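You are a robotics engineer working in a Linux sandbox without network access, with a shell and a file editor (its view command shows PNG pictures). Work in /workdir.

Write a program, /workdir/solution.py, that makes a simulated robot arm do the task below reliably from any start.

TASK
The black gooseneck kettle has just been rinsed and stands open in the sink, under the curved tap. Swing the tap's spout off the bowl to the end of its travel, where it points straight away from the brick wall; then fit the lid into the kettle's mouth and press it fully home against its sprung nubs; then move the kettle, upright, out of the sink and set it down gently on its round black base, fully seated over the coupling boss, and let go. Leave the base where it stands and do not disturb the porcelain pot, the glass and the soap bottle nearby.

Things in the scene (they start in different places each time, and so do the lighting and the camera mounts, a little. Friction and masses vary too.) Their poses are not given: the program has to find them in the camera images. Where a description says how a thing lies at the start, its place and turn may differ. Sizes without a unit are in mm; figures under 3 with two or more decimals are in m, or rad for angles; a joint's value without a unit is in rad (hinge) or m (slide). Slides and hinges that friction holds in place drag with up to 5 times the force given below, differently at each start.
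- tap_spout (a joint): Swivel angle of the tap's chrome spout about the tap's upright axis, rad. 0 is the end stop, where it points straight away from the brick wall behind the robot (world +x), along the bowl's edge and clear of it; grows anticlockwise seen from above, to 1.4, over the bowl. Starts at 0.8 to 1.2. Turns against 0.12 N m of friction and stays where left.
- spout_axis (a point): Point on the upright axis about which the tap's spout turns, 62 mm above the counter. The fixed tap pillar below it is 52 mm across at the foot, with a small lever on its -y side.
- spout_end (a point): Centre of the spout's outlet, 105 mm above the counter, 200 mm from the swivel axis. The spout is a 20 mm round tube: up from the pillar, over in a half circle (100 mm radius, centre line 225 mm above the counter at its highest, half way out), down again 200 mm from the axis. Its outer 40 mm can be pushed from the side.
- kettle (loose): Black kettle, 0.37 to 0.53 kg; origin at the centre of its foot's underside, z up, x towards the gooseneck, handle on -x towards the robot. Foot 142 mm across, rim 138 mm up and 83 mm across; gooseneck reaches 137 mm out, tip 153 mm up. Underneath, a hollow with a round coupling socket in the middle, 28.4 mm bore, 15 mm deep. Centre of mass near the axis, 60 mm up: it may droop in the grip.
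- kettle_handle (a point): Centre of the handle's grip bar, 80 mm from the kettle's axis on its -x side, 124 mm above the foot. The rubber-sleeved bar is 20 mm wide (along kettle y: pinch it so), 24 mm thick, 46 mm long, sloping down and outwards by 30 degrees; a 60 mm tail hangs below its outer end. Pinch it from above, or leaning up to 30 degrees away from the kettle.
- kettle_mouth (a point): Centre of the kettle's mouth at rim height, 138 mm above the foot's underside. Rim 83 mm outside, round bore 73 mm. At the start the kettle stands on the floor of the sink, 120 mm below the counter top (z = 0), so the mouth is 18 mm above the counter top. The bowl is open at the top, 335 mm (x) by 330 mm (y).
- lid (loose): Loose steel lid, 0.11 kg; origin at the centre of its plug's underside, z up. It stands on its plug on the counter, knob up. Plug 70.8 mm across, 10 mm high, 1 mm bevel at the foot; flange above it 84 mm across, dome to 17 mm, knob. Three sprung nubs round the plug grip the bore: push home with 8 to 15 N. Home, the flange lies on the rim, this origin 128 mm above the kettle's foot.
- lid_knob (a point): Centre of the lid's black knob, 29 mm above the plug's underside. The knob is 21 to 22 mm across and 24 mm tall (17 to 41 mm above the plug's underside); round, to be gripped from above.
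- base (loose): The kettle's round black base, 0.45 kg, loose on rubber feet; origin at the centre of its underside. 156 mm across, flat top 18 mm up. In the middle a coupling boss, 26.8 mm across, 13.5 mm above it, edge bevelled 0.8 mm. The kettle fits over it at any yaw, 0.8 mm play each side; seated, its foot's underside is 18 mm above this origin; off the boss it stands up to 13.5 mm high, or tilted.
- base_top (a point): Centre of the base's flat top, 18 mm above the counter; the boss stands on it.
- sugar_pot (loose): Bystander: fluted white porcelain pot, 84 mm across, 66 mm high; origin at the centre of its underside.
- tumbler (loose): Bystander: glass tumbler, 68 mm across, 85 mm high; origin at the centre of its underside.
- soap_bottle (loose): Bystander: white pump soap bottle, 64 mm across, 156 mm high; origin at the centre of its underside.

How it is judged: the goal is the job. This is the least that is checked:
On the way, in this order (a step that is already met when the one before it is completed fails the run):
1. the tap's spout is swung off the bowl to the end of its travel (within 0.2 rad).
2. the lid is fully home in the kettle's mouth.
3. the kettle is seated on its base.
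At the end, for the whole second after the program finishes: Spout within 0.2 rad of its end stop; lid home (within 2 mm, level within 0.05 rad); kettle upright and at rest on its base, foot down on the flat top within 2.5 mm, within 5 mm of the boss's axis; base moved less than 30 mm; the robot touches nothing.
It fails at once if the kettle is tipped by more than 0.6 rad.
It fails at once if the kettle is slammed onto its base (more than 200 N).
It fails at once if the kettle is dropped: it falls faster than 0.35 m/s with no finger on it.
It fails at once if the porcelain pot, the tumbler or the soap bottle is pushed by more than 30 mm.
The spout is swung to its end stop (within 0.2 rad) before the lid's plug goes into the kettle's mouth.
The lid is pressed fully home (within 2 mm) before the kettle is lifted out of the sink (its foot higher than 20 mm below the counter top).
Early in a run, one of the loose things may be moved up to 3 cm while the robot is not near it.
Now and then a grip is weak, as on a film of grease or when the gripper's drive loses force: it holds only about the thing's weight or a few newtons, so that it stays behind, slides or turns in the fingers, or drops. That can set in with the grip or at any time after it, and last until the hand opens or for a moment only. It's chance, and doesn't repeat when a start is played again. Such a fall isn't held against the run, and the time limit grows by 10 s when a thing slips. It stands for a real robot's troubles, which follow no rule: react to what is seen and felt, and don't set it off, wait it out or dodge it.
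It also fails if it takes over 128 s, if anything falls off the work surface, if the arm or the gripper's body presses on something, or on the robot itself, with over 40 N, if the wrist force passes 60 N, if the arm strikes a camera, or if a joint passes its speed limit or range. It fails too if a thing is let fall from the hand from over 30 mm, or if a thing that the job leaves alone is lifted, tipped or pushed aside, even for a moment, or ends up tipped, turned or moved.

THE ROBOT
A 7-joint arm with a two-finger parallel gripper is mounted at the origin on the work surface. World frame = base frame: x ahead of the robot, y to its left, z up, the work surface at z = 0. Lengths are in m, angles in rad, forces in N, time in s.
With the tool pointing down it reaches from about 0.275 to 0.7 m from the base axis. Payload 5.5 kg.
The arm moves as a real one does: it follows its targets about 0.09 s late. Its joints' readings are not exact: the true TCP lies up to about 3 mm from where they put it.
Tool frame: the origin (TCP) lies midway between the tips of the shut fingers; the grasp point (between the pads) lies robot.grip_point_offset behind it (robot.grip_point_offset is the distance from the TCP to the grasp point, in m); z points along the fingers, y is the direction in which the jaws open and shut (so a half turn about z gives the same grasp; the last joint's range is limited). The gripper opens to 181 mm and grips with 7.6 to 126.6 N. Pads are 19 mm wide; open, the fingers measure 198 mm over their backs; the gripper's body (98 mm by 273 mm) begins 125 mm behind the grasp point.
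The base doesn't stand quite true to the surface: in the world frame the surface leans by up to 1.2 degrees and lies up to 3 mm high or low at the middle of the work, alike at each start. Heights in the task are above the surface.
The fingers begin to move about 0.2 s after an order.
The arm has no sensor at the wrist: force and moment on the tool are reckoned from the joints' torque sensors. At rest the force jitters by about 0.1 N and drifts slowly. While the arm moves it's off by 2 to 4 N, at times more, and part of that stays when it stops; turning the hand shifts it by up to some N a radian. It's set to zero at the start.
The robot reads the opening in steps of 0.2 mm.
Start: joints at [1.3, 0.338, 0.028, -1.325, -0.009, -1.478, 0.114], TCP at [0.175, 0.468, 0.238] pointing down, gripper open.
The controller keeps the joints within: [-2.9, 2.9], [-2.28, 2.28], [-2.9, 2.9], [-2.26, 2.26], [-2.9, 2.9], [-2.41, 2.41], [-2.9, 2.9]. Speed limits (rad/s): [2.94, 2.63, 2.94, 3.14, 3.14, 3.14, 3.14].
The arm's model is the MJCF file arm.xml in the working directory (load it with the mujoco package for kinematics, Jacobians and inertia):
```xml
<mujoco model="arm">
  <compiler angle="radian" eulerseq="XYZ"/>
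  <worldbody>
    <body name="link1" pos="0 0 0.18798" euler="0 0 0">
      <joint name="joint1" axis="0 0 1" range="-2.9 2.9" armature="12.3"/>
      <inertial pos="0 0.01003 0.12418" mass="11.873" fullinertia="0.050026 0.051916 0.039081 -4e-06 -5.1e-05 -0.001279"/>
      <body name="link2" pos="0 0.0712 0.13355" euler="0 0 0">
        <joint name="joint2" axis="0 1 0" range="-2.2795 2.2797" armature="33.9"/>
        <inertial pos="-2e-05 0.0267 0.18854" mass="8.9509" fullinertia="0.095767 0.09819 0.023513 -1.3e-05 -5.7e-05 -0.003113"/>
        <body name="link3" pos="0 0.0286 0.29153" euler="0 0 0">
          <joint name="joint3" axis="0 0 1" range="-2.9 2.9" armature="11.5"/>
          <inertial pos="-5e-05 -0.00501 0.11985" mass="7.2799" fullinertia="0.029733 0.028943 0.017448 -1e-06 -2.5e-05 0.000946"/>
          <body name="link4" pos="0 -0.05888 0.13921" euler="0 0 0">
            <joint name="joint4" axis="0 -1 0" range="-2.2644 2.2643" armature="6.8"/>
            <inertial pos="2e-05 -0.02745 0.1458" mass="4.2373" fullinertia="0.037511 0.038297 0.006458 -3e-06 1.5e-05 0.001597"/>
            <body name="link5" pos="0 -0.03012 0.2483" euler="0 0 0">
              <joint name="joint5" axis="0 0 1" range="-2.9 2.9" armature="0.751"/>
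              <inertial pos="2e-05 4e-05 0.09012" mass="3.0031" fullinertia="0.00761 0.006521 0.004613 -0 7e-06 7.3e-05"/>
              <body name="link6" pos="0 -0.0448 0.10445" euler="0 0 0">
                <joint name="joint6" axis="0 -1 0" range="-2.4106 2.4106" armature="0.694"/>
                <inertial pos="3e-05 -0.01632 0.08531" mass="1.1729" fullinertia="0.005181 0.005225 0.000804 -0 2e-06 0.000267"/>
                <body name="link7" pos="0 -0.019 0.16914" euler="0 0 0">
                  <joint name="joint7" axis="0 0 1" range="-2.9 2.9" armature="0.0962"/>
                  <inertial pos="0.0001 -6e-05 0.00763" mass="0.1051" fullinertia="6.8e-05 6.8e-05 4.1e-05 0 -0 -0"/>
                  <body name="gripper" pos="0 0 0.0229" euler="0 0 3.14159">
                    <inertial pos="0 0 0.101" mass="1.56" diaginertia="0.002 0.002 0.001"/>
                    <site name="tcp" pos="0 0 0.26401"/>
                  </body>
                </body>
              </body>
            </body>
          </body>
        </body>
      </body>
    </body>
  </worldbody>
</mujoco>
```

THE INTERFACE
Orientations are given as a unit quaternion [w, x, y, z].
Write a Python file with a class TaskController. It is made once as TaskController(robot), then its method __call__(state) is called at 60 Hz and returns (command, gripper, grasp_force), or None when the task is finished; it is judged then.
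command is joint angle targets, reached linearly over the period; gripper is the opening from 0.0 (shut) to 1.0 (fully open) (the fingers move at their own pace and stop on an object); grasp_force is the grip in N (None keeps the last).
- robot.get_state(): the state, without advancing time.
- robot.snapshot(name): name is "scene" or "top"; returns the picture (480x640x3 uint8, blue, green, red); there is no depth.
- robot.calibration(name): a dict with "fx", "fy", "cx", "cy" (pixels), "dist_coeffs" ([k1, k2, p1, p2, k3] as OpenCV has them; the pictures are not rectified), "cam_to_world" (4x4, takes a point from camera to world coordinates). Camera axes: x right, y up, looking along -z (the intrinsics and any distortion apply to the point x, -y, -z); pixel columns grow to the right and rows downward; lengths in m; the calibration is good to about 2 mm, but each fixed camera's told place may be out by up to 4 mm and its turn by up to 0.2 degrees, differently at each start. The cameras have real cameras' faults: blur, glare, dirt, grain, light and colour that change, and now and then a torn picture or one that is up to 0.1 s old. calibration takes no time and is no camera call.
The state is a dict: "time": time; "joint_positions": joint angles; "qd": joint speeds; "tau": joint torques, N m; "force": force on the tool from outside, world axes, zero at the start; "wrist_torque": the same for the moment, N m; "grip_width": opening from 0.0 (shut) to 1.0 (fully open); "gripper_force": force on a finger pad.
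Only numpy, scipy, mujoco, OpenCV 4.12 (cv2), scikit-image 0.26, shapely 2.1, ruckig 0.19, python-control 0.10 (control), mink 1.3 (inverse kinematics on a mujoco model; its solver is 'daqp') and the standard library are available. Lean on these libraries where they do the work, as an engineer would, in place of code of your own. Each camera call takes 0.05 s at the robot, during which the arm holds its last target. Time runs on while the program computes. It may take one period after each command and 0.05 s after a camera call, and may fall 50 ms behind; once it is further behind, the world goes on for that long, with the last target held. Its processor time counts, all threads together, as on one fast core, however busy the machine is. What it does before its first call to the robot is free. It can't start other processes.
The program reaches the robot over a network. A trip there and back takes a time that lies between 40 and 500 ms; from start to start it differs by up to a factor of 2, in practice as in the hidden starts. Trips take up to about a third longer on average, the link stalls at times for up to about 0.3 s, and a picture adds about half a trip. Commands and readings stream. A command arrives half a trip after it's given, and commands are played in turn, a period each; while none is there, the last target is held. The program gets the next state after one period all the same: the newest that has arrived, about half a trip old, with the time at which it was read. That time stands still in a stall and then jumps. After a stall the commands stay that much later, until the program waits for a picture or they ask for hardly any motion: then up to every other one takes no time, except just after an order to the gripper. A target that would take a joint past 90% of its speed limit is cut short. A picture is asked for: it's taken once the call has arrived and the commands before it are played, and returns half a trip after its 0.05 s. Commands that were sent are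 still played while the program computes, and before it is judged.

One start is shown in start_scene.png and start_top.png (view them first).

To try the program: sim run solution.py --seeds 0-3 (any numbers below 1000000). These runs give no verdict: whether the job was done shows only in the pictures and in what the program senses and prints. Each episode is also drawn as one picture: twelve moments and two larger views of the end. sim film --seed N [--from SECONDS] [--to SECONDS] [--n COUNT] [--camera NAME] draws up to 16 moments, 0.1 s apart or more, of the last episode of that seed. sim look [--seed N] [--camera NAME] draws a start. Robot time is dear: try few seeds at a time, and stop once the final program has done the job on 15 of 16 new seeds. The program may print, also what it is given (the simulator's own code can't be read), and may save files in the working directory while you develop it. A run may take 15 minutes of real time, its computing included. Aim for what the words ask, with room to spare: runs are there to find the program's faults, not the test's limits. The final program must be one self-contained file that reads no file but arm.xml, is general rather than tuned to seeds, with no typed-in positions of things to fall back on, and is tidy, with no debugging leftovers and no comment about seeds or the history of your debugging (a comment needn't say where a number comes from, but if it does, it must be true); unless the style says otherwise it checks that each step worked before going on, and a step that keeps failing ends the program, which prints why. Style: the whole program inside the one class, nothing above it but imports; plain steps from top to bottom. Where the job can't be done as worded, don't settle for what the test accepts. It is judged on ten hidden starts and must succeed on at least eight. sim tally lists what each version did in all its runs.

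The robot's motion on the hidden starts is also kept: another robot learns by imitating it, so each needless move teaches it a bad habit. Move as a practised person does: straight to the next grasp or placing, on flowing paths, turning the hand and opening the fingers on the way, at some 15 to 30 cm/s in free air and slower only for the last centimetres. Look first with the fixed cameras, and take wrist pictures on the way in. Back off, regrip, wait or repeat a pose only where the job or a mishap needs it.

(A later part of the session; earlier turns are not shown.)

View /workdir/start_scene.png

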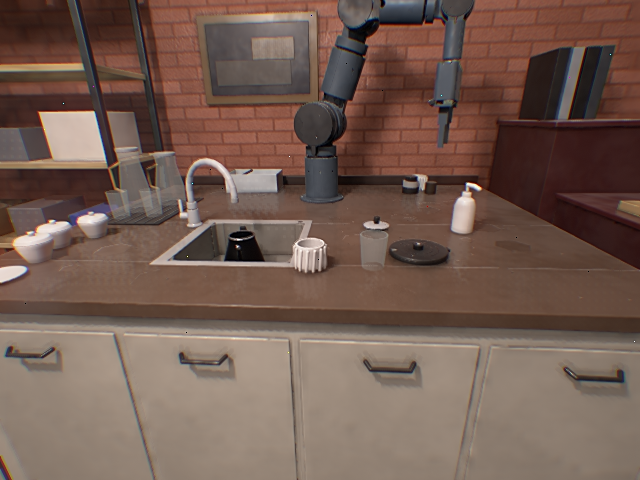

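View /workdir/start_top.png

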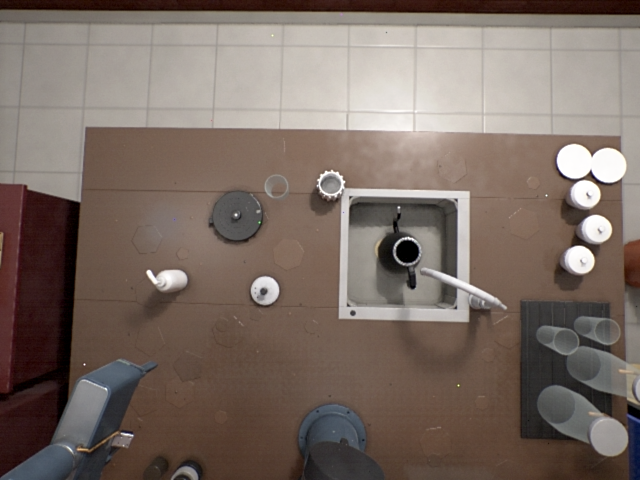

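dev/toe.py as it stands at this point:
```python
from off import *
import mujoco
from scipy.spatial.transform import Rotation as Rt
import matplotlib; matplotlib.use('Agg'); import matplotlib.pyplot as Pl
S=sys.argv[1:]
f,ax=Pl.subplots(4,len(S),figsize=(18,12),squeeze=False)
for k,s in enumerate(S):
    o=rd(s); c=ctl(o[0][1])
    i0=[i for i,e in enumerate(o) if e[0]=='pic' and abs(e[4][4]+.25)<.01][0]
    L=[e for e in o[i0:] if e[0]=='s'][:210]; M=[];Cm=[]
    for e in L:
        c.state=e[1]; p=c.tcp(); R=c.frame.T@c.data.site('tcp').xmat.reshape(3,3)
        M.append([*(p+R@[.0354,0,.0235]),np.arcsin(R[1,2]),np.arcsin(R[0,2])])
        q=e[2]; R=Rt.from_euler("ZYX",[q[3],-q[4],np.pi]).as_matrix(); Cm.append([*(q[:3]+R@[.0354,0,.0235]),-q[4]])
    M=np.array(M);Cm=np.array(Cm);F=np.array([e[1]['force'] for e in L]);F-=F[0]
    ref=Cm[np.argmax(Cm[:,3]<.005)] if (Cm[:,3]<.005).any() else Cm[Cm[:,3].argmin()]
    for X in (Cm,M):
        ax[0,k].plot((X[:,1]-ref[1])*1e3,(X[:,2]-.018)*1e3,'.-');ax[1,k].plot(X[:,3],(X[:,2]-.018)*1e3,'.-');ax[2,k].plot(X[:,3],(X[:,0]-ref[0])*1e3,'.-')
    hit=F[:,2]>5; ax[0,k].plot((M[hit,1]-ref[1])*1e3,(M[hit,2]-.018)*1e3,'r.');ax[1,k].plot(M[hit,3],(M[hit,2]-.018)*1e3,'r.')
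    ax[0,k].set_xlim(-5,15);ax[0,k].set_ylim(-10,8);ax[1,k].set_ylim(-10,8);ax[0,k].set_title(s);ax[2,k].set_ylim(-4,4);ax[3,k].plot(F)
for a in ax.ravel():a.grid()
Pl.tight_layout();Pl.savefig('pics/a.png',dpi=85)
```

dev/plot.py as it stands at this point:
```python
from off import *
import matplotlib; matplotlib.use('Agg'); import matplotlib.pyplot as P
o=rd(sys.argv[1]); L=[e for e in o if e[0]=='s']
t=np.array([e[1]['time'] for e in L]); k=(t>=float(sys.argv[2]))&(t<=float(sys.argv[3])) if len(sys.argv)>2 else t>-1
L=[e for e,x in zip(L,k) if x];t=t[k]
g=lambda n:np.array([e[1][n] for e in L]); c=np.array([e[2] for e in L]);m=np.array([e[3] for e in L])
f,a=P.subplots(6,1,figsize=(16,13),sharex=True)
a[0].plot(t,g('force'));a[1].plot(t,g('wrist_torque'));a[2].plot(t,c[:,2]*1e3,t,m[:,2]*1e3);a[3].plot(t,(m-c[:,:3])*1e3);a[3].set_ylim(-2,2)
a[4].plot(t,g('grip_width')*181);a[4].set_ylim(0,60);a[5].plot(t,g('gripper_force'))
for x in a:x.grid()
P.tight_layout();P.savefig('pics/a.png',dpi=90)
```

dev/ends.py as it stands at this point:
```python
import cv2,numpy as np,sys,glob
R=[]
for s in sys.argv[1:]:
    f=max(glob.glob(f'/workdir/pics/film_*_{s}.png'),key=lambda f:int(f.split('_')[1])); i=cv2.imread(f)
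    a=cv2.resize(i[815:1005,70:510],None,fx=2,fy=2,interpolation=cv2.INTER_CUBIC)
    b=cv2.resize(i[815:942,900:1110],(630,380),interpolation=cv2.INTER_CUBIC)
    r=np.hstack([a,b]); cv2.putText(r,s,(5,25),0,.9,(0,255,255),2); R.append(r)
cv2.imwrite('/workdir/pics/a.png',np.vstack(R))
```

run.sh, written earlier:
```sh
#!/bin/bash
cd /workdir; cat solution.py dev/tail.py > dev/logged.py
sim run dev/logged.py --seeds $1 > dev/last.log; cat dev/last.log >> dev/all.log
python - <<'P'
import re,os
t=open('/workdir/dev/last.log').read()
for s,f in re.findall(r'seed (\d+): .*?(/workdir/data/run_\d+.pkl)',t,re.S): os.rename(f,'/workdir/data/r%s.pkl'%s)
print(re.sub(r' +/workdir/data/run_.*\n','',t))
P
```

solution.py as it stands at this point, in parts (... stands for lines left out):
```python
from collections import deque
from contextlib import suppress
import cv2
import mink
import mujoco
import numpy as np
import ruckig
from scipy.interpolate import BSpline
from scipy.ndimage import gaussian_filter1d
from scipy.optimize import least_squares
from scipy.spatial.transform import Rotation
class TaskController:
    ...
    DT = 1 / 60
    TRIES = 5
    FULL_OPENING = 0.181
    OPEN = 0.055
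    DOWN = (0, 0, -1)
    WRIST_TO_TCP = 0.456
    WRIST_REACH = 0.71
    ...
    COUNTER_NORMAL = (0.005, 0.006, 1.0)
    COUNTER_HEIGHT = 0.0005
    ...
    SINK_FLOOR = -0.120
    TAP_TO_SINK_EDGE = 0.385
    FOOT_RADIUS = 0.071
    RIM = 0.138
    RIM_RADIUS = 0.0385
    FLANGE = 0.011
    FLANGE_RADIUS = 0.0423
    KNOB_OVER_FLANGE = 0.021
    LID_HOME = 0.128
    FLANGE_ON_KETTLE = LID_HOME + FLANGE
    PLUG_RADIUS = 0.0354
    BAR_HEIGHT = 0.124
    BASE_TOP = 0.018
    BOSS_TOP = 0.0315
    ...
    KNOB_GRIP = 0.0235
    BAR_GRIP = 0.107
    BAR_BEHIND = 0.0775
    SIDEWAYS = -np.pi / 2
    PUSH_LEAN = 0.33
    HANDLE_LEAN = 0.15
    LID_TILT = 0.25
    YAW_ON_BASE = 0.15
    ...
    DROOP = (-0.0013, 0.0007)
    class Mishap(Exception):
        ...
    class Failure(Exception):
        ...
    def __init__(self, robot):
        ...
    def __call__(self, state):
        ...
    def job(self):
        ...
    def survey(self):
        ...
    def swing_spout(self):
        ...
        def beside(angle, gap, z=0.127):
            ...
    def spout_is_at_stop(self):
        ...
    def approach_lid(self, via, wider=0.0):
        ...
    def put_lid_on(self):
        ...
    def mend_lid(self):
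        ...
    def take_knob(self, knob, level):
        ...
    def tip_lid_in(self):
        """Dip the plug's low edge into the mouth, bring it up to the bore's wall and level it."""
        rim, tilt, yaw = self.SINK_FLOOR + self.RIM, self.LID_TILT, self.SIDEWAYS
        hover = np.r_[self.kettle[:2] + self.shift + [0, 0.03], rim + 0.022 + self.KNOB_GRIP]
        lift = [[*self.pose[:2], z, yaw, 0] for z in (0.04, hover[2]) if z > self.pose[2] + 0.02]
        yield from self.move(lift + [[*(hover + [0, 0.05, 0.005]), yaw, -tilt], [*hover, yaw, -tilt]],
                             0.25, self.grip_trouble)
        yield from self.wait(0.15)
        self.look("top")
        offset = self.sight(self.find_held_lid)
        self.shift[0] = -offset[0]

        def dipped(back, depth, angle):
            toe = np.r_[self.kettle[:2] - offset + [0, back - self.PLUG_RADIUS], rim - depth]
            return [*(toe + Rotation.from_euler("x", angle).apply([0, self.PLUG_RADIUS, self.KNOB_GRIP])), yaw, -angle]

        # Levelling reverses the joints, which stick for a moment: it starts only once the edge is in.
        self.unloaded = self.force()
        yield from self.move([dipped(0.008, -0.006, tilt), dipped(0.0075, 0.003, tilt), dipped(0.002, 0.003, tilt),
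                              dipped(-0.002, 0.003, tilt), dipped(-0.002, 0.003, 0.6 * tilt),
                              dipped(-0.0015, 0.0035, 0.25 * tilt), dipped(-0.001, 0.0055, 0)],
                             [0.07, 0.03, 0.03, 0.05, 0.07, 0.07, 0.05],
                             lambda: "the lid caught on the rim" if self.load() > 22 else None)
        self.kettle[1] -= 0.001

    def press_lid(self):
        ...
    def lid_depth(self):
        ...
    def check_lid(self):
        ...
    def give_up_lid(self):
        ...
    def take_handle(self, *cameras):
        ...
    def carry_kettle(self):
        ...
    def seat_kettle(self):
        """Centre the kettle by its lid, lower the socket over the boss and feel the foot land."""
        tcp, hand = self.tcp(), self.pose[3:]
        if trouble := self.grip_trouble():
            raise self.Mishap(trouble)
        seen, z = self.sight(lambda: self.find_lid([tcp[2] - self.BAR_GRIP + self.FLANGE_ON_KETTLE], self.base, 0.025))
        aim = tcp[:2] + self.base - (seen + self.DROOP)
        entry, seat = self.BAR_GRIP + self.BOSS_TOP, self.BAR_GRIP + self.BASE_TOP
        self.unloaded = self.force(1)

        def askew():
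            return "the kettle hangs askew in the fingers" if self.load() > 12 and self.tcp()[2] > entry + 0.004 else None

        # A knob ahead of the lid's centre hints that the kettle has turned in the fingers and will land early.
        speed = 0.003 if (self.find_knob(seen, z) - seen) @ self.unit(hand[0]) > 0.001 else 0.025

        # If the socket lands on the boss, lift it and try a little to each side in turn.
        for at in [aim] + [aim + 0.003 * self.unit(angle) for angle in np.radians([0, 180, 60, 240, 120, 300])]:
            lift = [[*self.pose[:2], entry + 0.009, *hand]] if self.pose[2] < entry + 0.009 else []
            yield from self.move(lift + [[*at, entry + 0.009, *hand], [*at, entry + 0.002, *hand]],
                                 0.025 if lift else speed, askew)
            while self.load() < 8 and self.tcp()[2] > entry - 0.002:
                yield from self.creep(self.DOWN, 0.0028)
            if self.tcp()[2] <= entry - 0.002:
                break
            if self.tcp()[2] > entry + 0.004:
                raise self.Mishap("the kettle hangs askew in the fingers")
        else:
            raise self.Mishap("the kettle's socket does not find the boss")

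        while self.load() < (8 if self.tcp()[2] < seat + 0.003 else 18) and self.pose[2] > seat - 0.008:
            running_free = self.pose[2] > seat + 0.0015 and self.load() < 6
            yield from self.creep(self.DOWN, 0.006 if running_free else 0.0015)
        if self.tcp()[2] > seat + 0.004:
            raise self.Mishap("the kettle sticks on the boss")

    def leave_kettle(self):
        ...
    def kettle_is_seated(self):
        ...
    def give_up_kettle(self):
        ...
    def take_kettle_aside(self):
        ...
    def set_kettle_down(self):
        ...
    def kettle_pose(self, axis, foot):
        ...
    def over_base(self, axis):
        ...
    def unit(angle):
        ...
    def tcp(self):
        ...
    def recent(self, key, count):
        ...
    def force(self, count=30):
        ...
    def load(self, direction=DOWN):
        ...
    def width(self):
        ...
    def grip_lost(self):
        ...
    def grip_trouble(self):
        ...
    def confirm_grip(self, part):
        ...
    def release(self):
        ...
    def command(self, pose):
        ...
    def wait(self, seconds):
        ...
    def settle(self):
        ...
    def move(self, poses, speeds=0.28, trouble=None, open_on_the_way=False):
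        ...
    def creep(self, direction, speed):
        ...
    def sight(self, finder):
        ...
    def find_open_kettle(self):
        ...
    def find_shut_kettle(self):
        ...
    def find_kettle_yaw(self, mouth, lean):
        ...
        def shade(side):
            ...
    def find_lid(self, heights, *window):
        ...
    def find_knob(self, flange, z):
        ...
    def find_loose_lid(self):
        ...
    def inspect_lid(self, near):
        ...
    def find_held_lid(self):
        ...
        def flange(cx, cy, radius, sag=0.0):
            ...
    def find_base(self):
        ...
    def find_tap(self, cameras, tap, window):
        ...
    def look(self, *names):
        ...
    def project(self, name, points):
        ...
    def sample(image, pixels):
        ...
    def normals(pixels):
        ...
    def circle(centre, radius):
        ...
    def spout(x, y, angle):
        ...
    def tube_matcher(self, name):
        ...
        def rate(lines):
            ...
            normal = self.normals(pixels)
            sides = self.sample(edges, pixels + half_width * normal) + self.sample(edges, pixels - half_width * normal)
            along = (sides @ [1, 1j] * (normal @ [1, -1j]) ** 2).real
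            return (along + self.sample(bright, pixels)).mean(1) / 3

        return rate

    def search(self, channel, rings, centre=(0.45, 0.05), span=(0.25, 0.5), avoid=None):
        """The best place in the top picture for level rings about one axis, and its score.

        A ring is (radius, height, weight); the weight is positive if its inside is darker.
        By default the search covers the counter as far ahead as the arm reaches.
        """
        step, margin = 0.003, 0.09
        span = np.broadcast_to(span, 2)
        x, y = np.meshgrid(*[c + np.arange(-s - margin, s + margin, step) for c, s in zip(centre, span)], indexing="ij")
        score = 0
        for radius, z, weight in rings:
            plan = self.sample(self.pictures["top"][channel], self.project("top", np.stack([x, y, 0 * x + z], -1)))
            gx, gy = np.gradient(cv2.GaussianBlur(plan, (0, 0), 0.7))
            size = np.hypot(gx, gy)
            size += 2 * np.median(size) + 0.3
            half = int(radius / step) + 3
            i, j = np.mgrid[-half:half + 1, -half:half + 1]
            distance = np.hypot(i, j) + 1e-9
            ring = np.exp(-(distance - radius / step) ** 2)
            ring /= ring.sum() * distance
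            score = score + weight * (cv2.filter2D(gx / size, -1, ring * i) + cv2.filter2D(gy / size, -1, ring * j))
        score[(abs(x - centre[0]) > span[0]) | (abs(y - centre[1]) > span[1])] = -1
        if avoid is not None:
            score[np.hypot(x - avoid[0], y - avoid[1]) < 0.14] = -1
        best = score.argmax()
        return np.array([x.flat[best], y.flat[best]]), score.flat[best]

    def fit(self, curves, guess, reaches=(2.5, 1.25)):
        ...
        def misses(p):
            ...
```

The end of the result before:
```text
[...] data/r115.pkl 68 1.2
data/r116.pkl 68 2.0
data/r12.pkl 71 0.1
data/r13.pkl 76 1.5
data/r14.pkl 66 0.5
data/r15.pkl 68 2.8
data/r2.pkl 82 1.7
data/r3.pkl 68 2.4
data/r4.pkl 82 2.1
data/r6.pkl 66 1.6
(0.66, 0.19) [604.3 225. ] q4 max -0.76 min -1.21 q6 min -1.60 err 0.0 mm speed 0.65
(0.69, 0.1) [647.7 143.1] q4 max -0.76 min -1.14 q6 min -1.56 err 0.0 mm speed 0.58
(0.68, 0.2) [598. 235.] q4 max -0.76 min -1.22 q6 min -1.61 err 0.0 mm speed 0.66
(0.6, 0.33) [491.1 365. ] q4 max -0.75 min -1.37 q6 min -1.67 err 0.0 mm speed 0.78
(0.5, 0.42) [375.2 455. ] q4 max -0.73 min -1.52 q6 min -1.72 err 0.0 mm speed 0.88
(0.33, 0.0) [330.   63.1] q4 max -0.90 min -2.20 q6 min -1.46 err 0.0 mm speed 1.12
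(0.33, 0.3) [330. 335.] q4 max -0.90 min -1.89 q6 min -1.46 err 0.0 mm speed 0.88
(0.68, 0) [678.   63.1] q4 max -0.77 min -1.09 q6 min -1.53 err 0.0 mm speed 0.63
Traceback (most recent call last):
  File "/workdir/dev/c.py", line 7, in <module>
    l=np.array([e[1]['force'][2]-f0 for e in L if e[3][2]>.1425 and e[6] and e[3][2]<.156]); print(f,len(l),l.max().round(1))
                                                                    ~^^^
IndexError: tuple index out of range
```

```bash
cd /workdir && cat > dev/inj.py <<'E'

_Log = TaskController
class TaskController(_Log):
    def take_handle(self,*a):
        raise self.Failure("test ends after the lid")
        yield
E
dev/run.sh 115,118,15 dev/inj.py; python dev/toe.py 115 118 15
cat > dev/inj.py <<'E'

_Log = TaskController
class TaskController(_Log):
    n=0
    def find_knob(self,f,z):
        k=super().find_knob(f,z); self.note('knob',k-f); return k
    def __call__(self,s):
        if self.n and self.held=='handle': s=dict(s,gripper_force=max(s['gripper_force'],self.squeeze))
        r=super().__call__(s)
        if r and self.held=='handle' and self.pose[1]>0.05 and self.n<3:
            self.n+=1; return r[0],r[1],7.6
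        return r
E
dev/run.sh 116 dev/inj.py
```

View /workdir/pics/a.png

```text
seed 115: ran (23.35 s, 0.36 s of it while the program computed)
  peaks (forces smoothed over 0.04 s; joint_speed as a share of its limit): {'wrist_N': 32.39, 'joint_speed': 0.24}
  printed:
    0.5 survey find_open_kettle [ 580.7 -253.1  120. ] s0.45 q0.62
    0.5 survey <lambda> [496.7 106.1] 11. s0.84 q1.00
    0.5 survey find_base [557.2 254.8] s0.51 q0.37 s0.50 q1.00
    0.5 survey <lambda> [ 428.7 -419.1  820. ] q0.52(dz1.8)
    9.5 spout_is_at_stop <lambda> [ 431.7 -422.1   40. ] 
    9.5 put_lid_on find_loose_lid [496.9 106. ] 0. s0.71 q0.80
    9.5 put_lid_on find_open_kettle [ 580.2 -254.2  125. ] s0.42 q0.68
    14.1 tip_lid_in find_held_lid [-0.5 -0.1] s0.63 q0.82 q0.83
    21.4 release [ 581.8 -255.6   31.7] load 24.2 
    Stopped: test ends after the lid
seed 118: ran (22.75 s, 0.32 s of it while the program computed)
  peaks (forces smoothed over 0.04 s; joint_speed as a share of its limit): {'wrist_N': 36.22, 'joint_speed': 0.25}
  printed:
    0.7 survey find_open_kettle [ 553.5 -180.2  150. ] s0.62 q1.00
    0.7 survey <lambda> [685.2 183. ] 11. s0.91 q1.00
    0.7 survey find_base [591.5 313.1] s0.72 q0.50 s0.65 q1.00
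    0.7 survey <lambda> [ 433.5 -396.2  880. ] q0.97(dz-1.7)
    10.8 spout_is_at_stop <lambda> [ 432.5 -397.2   10. ] 
    10.8 put_lid_on find_loose_lid [685.1 183.1] 0. s0.77 q0.92
    10.8 put_lid_on find_open_kettle [ 553.6 -180.4  140. ] s0.62 q1.00
    15.6 tip_lid_in find_held_lid [-0.6  0.8] s0.68 q0.82 q0.82
    20.8 release [ 553.8 -182.4   32.1] load 24.0 
    Stopped: test ends after the lid
seed 15: ran (22.88 s, 0.33 s of it while the program computed)
  peaks (forces smoothed over 0.04 s; joint_speed as a share of its limit): {'wrist_N': 35.91, 'joint_speed': 0.28}
  printed:
    0.7 survey find_open_kettle [ 538.2 -185.6  170. ] s0.61 q1.00
    0.7 survey <lambda> [452.8  56.7] 11. s0.94 q1.00
    0.7 survey find_base [505.3 229.4] s0.66 q0.63 s0.83 q1.00
    0.7 survey <lambda> [ 428.2 -407.6  910. ] q0.60(dz-2.8)
    9.7 spout_is_at_stop <lambda> [ 425.2 -404.6    0. ] 
    9.7 put_lid_on find_loose_lid [452.8  56.7] 0. s0.85 q0.87
    9.7 put_lid_on find_open_kettle [ 538.3 -185.6  170. ] s0.60 q1.00
    14.1 tip_lid_in find_held_lid [ 0.6 -2. ] s0.59 q0.77 q0.73
    20.8 release [ 538.5 -184.8   31.7] load 24.1 
    Stopped: test ends after the lid
seed 15 drawn, picture: /workdir/pics/film_102_15.png
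seed 115 drawn, picture: /workdir/pics/film_102_115.png
seed 118 drawn, picture: /workdir/pics/film_102_118.png
3 run

seed 116: ran (57.13 s, 0.5 s of it while the program computed)
  peaks (forces smoothed over 0.04 s; joint_speed as a share of its limit): {'wrist_N': 36.35, 'joint_speed': 0.55}
  printed:
    0.8 survey find_open_kettle [ 570.2 -180.9 -155. ] s0.56 q1.00
    0.8 survey <lambda> [526.8 192.9] 11. s0.87 q1.00
    0.8 survey find_base [432.5 382.8] s0.56 q0.80 s0.64 q0.50
    0.8 survey <lambda> [ 410.2 -394.9 1010. ] q1.00(dz-2.0)
    11.9 spout_is_at_stop <lambda> [ 405.2 -393.9  -10. ] 
    11.9 put_lid_on find_loose_lid [526.6 193.3] 0. s0.68 q0.85
    11.9 put_lid_on find_open_kettle [ 570.1 -180.9 -160. ] s0.54 q1.00
    16.6 tip_lid_in find_held_lid [-1.7  2.3] s0.67 q0.82 q0.82
    23.0 release [ 572.6 -183.9   32. ] load 24.2 
    26.3 knob [ 0.1 -0.5] s0.73 q1.00 q0.87
    26.3 check_lid <lambda> [ 570.5 -179.6] [ 570.6 -180.2] 0. False 
    26.3 carry_kettle find_base [432.9 382.7] s0.49 q0.70 s0.52 q0.50
    31.4 seat_kettle <lambda> [434.1 383.6] 184.6 s0.58 q0.72
    31.4 knob [1.2 0.4] q0.68
    Again: the kettle hangs askew in the fingers
    39.0 release [481.2  49.5 114. ] load 8.6 
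    41.6 give_up_kettle find_shut_kettle [550.9  67.  145. ] 0. s0.68 s0.86 q1.00 s0.79 q1.00
    44.5 carry_kettle find_base [432.8 383.1] s0.13 s0.48 q0.65 s0.54 q0.47
    47.6 seat_kettle <lambda> [432.  385.3] 184.5 s0.47 q0.65
    47.6 knob [-0.7  0.7] q0.72
    53.8 release [359.7 364.8 124.4] load 8.2 
    55.7 END [ 0.7 -0.8] s0.49 q0.58
    Done: spout at its stop, lid home, kettle seated
seed 116 drawn, picture: /workdir/pics/film_103_116.png
1 run
```

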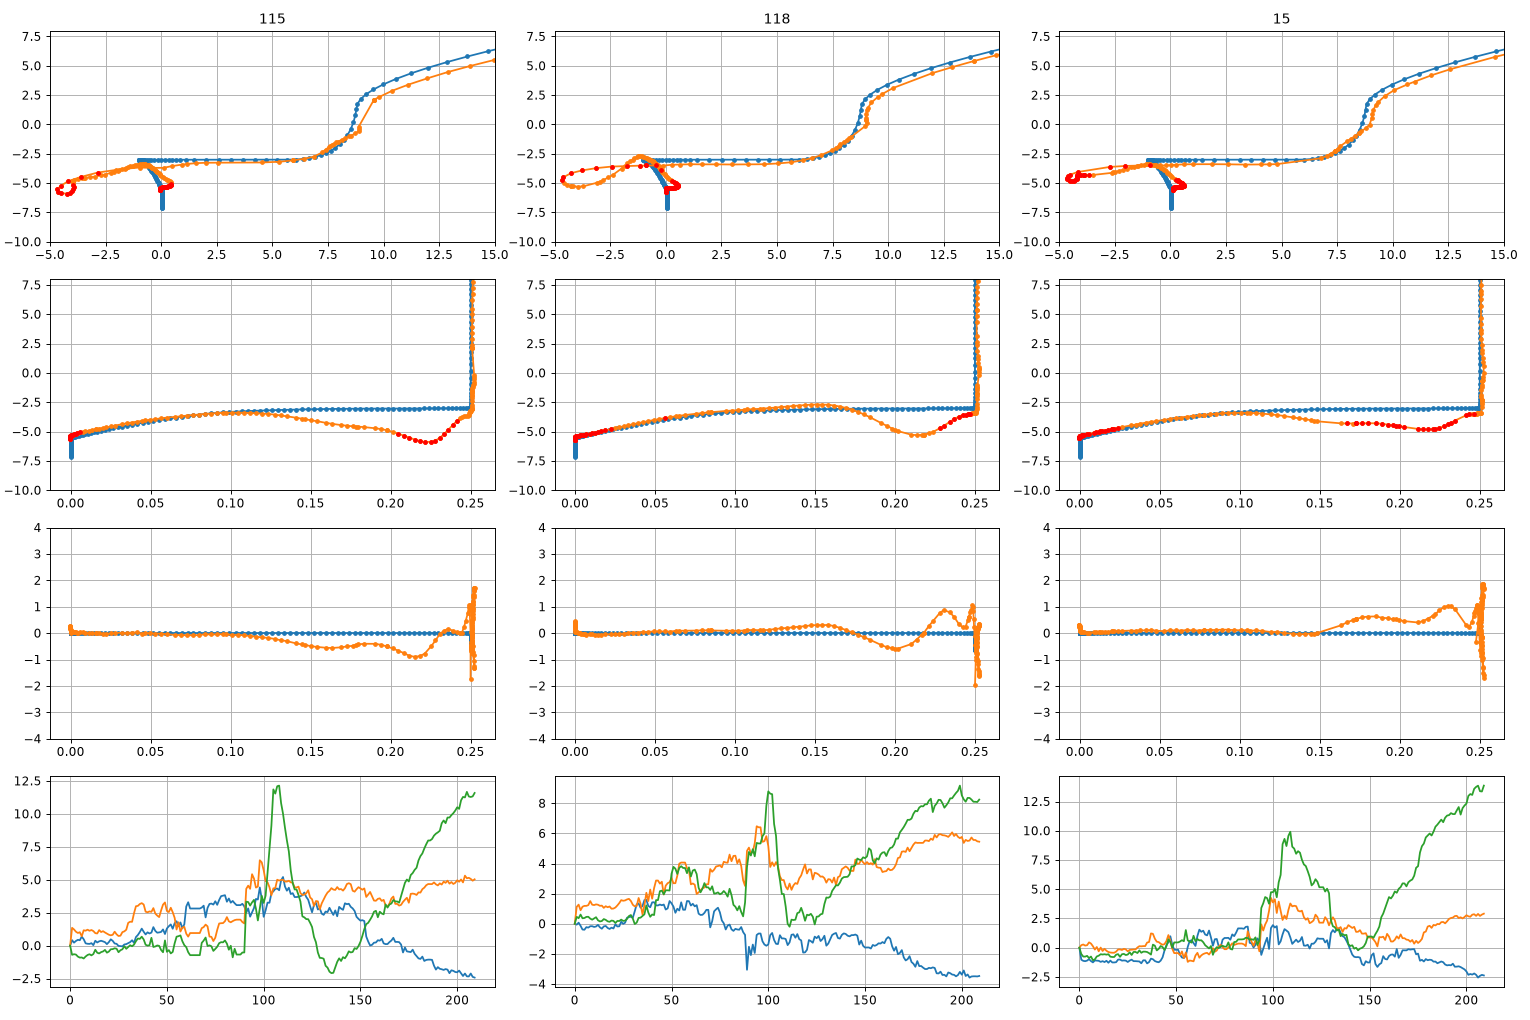

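```bash
cd /workdir && python dev/plot.py 116 30.5 40; python - <<'E'
s=open('solution.py').read()
def rep(a,b):
    global s
    assert s.count(a)==1,a
    s=s.replace(a,b)
rep("centre=(0.45, 0.05), span=(0.25, 0.5)","centre=(0.46, 0.05), span=(0.26, 0.5)")
rep("""dipped(0.002, 0.003, tilt),
                              dipped(-0.002, 0.003, tilt), dipped(-0.002, 0.003, 0.6 * tilt),
                              dipped(-0.0015, 0.0035, 0.25 * tilt),""","""dipped(0.004, 0.003, tilt),
                              dipped(0.001, 0.003, tilt), dipped(-0.001, 0.003, 0.6 * tilt),
                              dipped(-0.002, 0.0035, 0.25 * tilt),""")
open('solution.py','w').write(s)
E
```

View /workdir/pics/a.png

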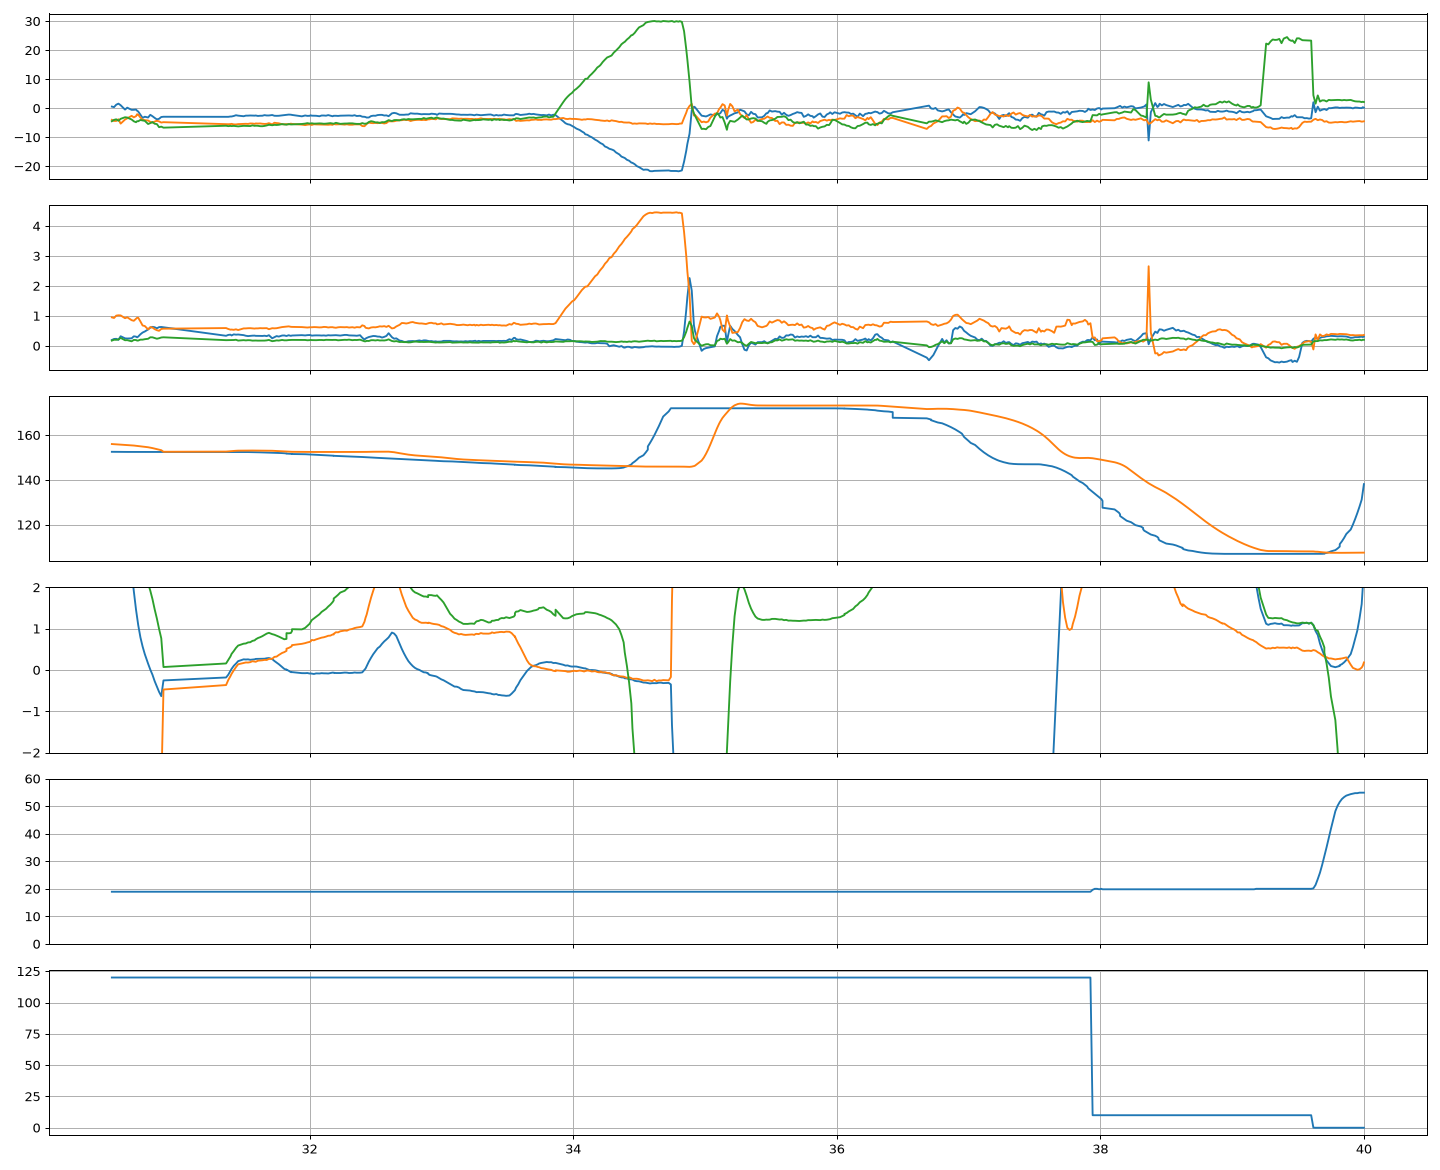

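```bash
cd /workdir && sed -i 's/@ self.unit(hand\[0\]) > 0.001 else/@ self.unit(hand[0]) > 0.0008 else/' solution.py && grep -c "0.0008" solution.py; awk 'length>130{print FNR": "length}' solution.py; sim run solution.py --seeds 120-123; python dev/ends.py 120 121 122 123; sim tally | tail -1
```

View /workdir/pics/a.png

```text
1
seed 120: ran (39.47 s, 0.47 s of it while the program computed)
  peaks (forces smoothed over 0.04 s; joint_speed as a share of its limit): {'wrist_N': 31.73, 'joint_speed': 0.62}
  printed:
    Done: spout at its stop, lid home, kettle seated
seed 121: ran (39.55 s, 0.42 s of it while the program computed)
  peaks (forces smoothed over 0.04 s; joint_speed as a share of its limit): {'wrist_N': 33.73, 'joint_speed': 0.59}
  printed:
    Done: spout at its stop, lid home, kettle seated
seed 122: ran (38.36 s, 0.47 s of it while the program computed)
  peaks (forces smoothed over 0.04 s; joint_speed as a share of its limit): {'wrist_N': 35.84, 'joint_speed': 0.65}
  printed:
    Done: spout at its stop, lid home, kettle seated
seed 123: ran (42.02 s, 0.44 s of it while the program computed)
  peaks (forces smoothed over 0.04 s; joint_speed as a share of its limit): {'wrist_N': 36.46, 'joint_speed': 0.66}
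  printed:
    Done: spout at its stop, lid home, kettle seated
seed 120 drawn, picture: /workdir/pics/film_107_120.png
seed 121 drawn, picture: /workdir/pics/film_107_121.png
seed 122 drawn, picture: /workdir/pics/film_107_122.png
seed 123 drawn, picture: /workdir/pics/film_107_123.png
4 run
version 28, solution.py as it stands: 4 runs, on seeds 120-123; peak wrist force 36 N, highest fall 0 mm, largest shift of a thing to be left alone 0 mm
```

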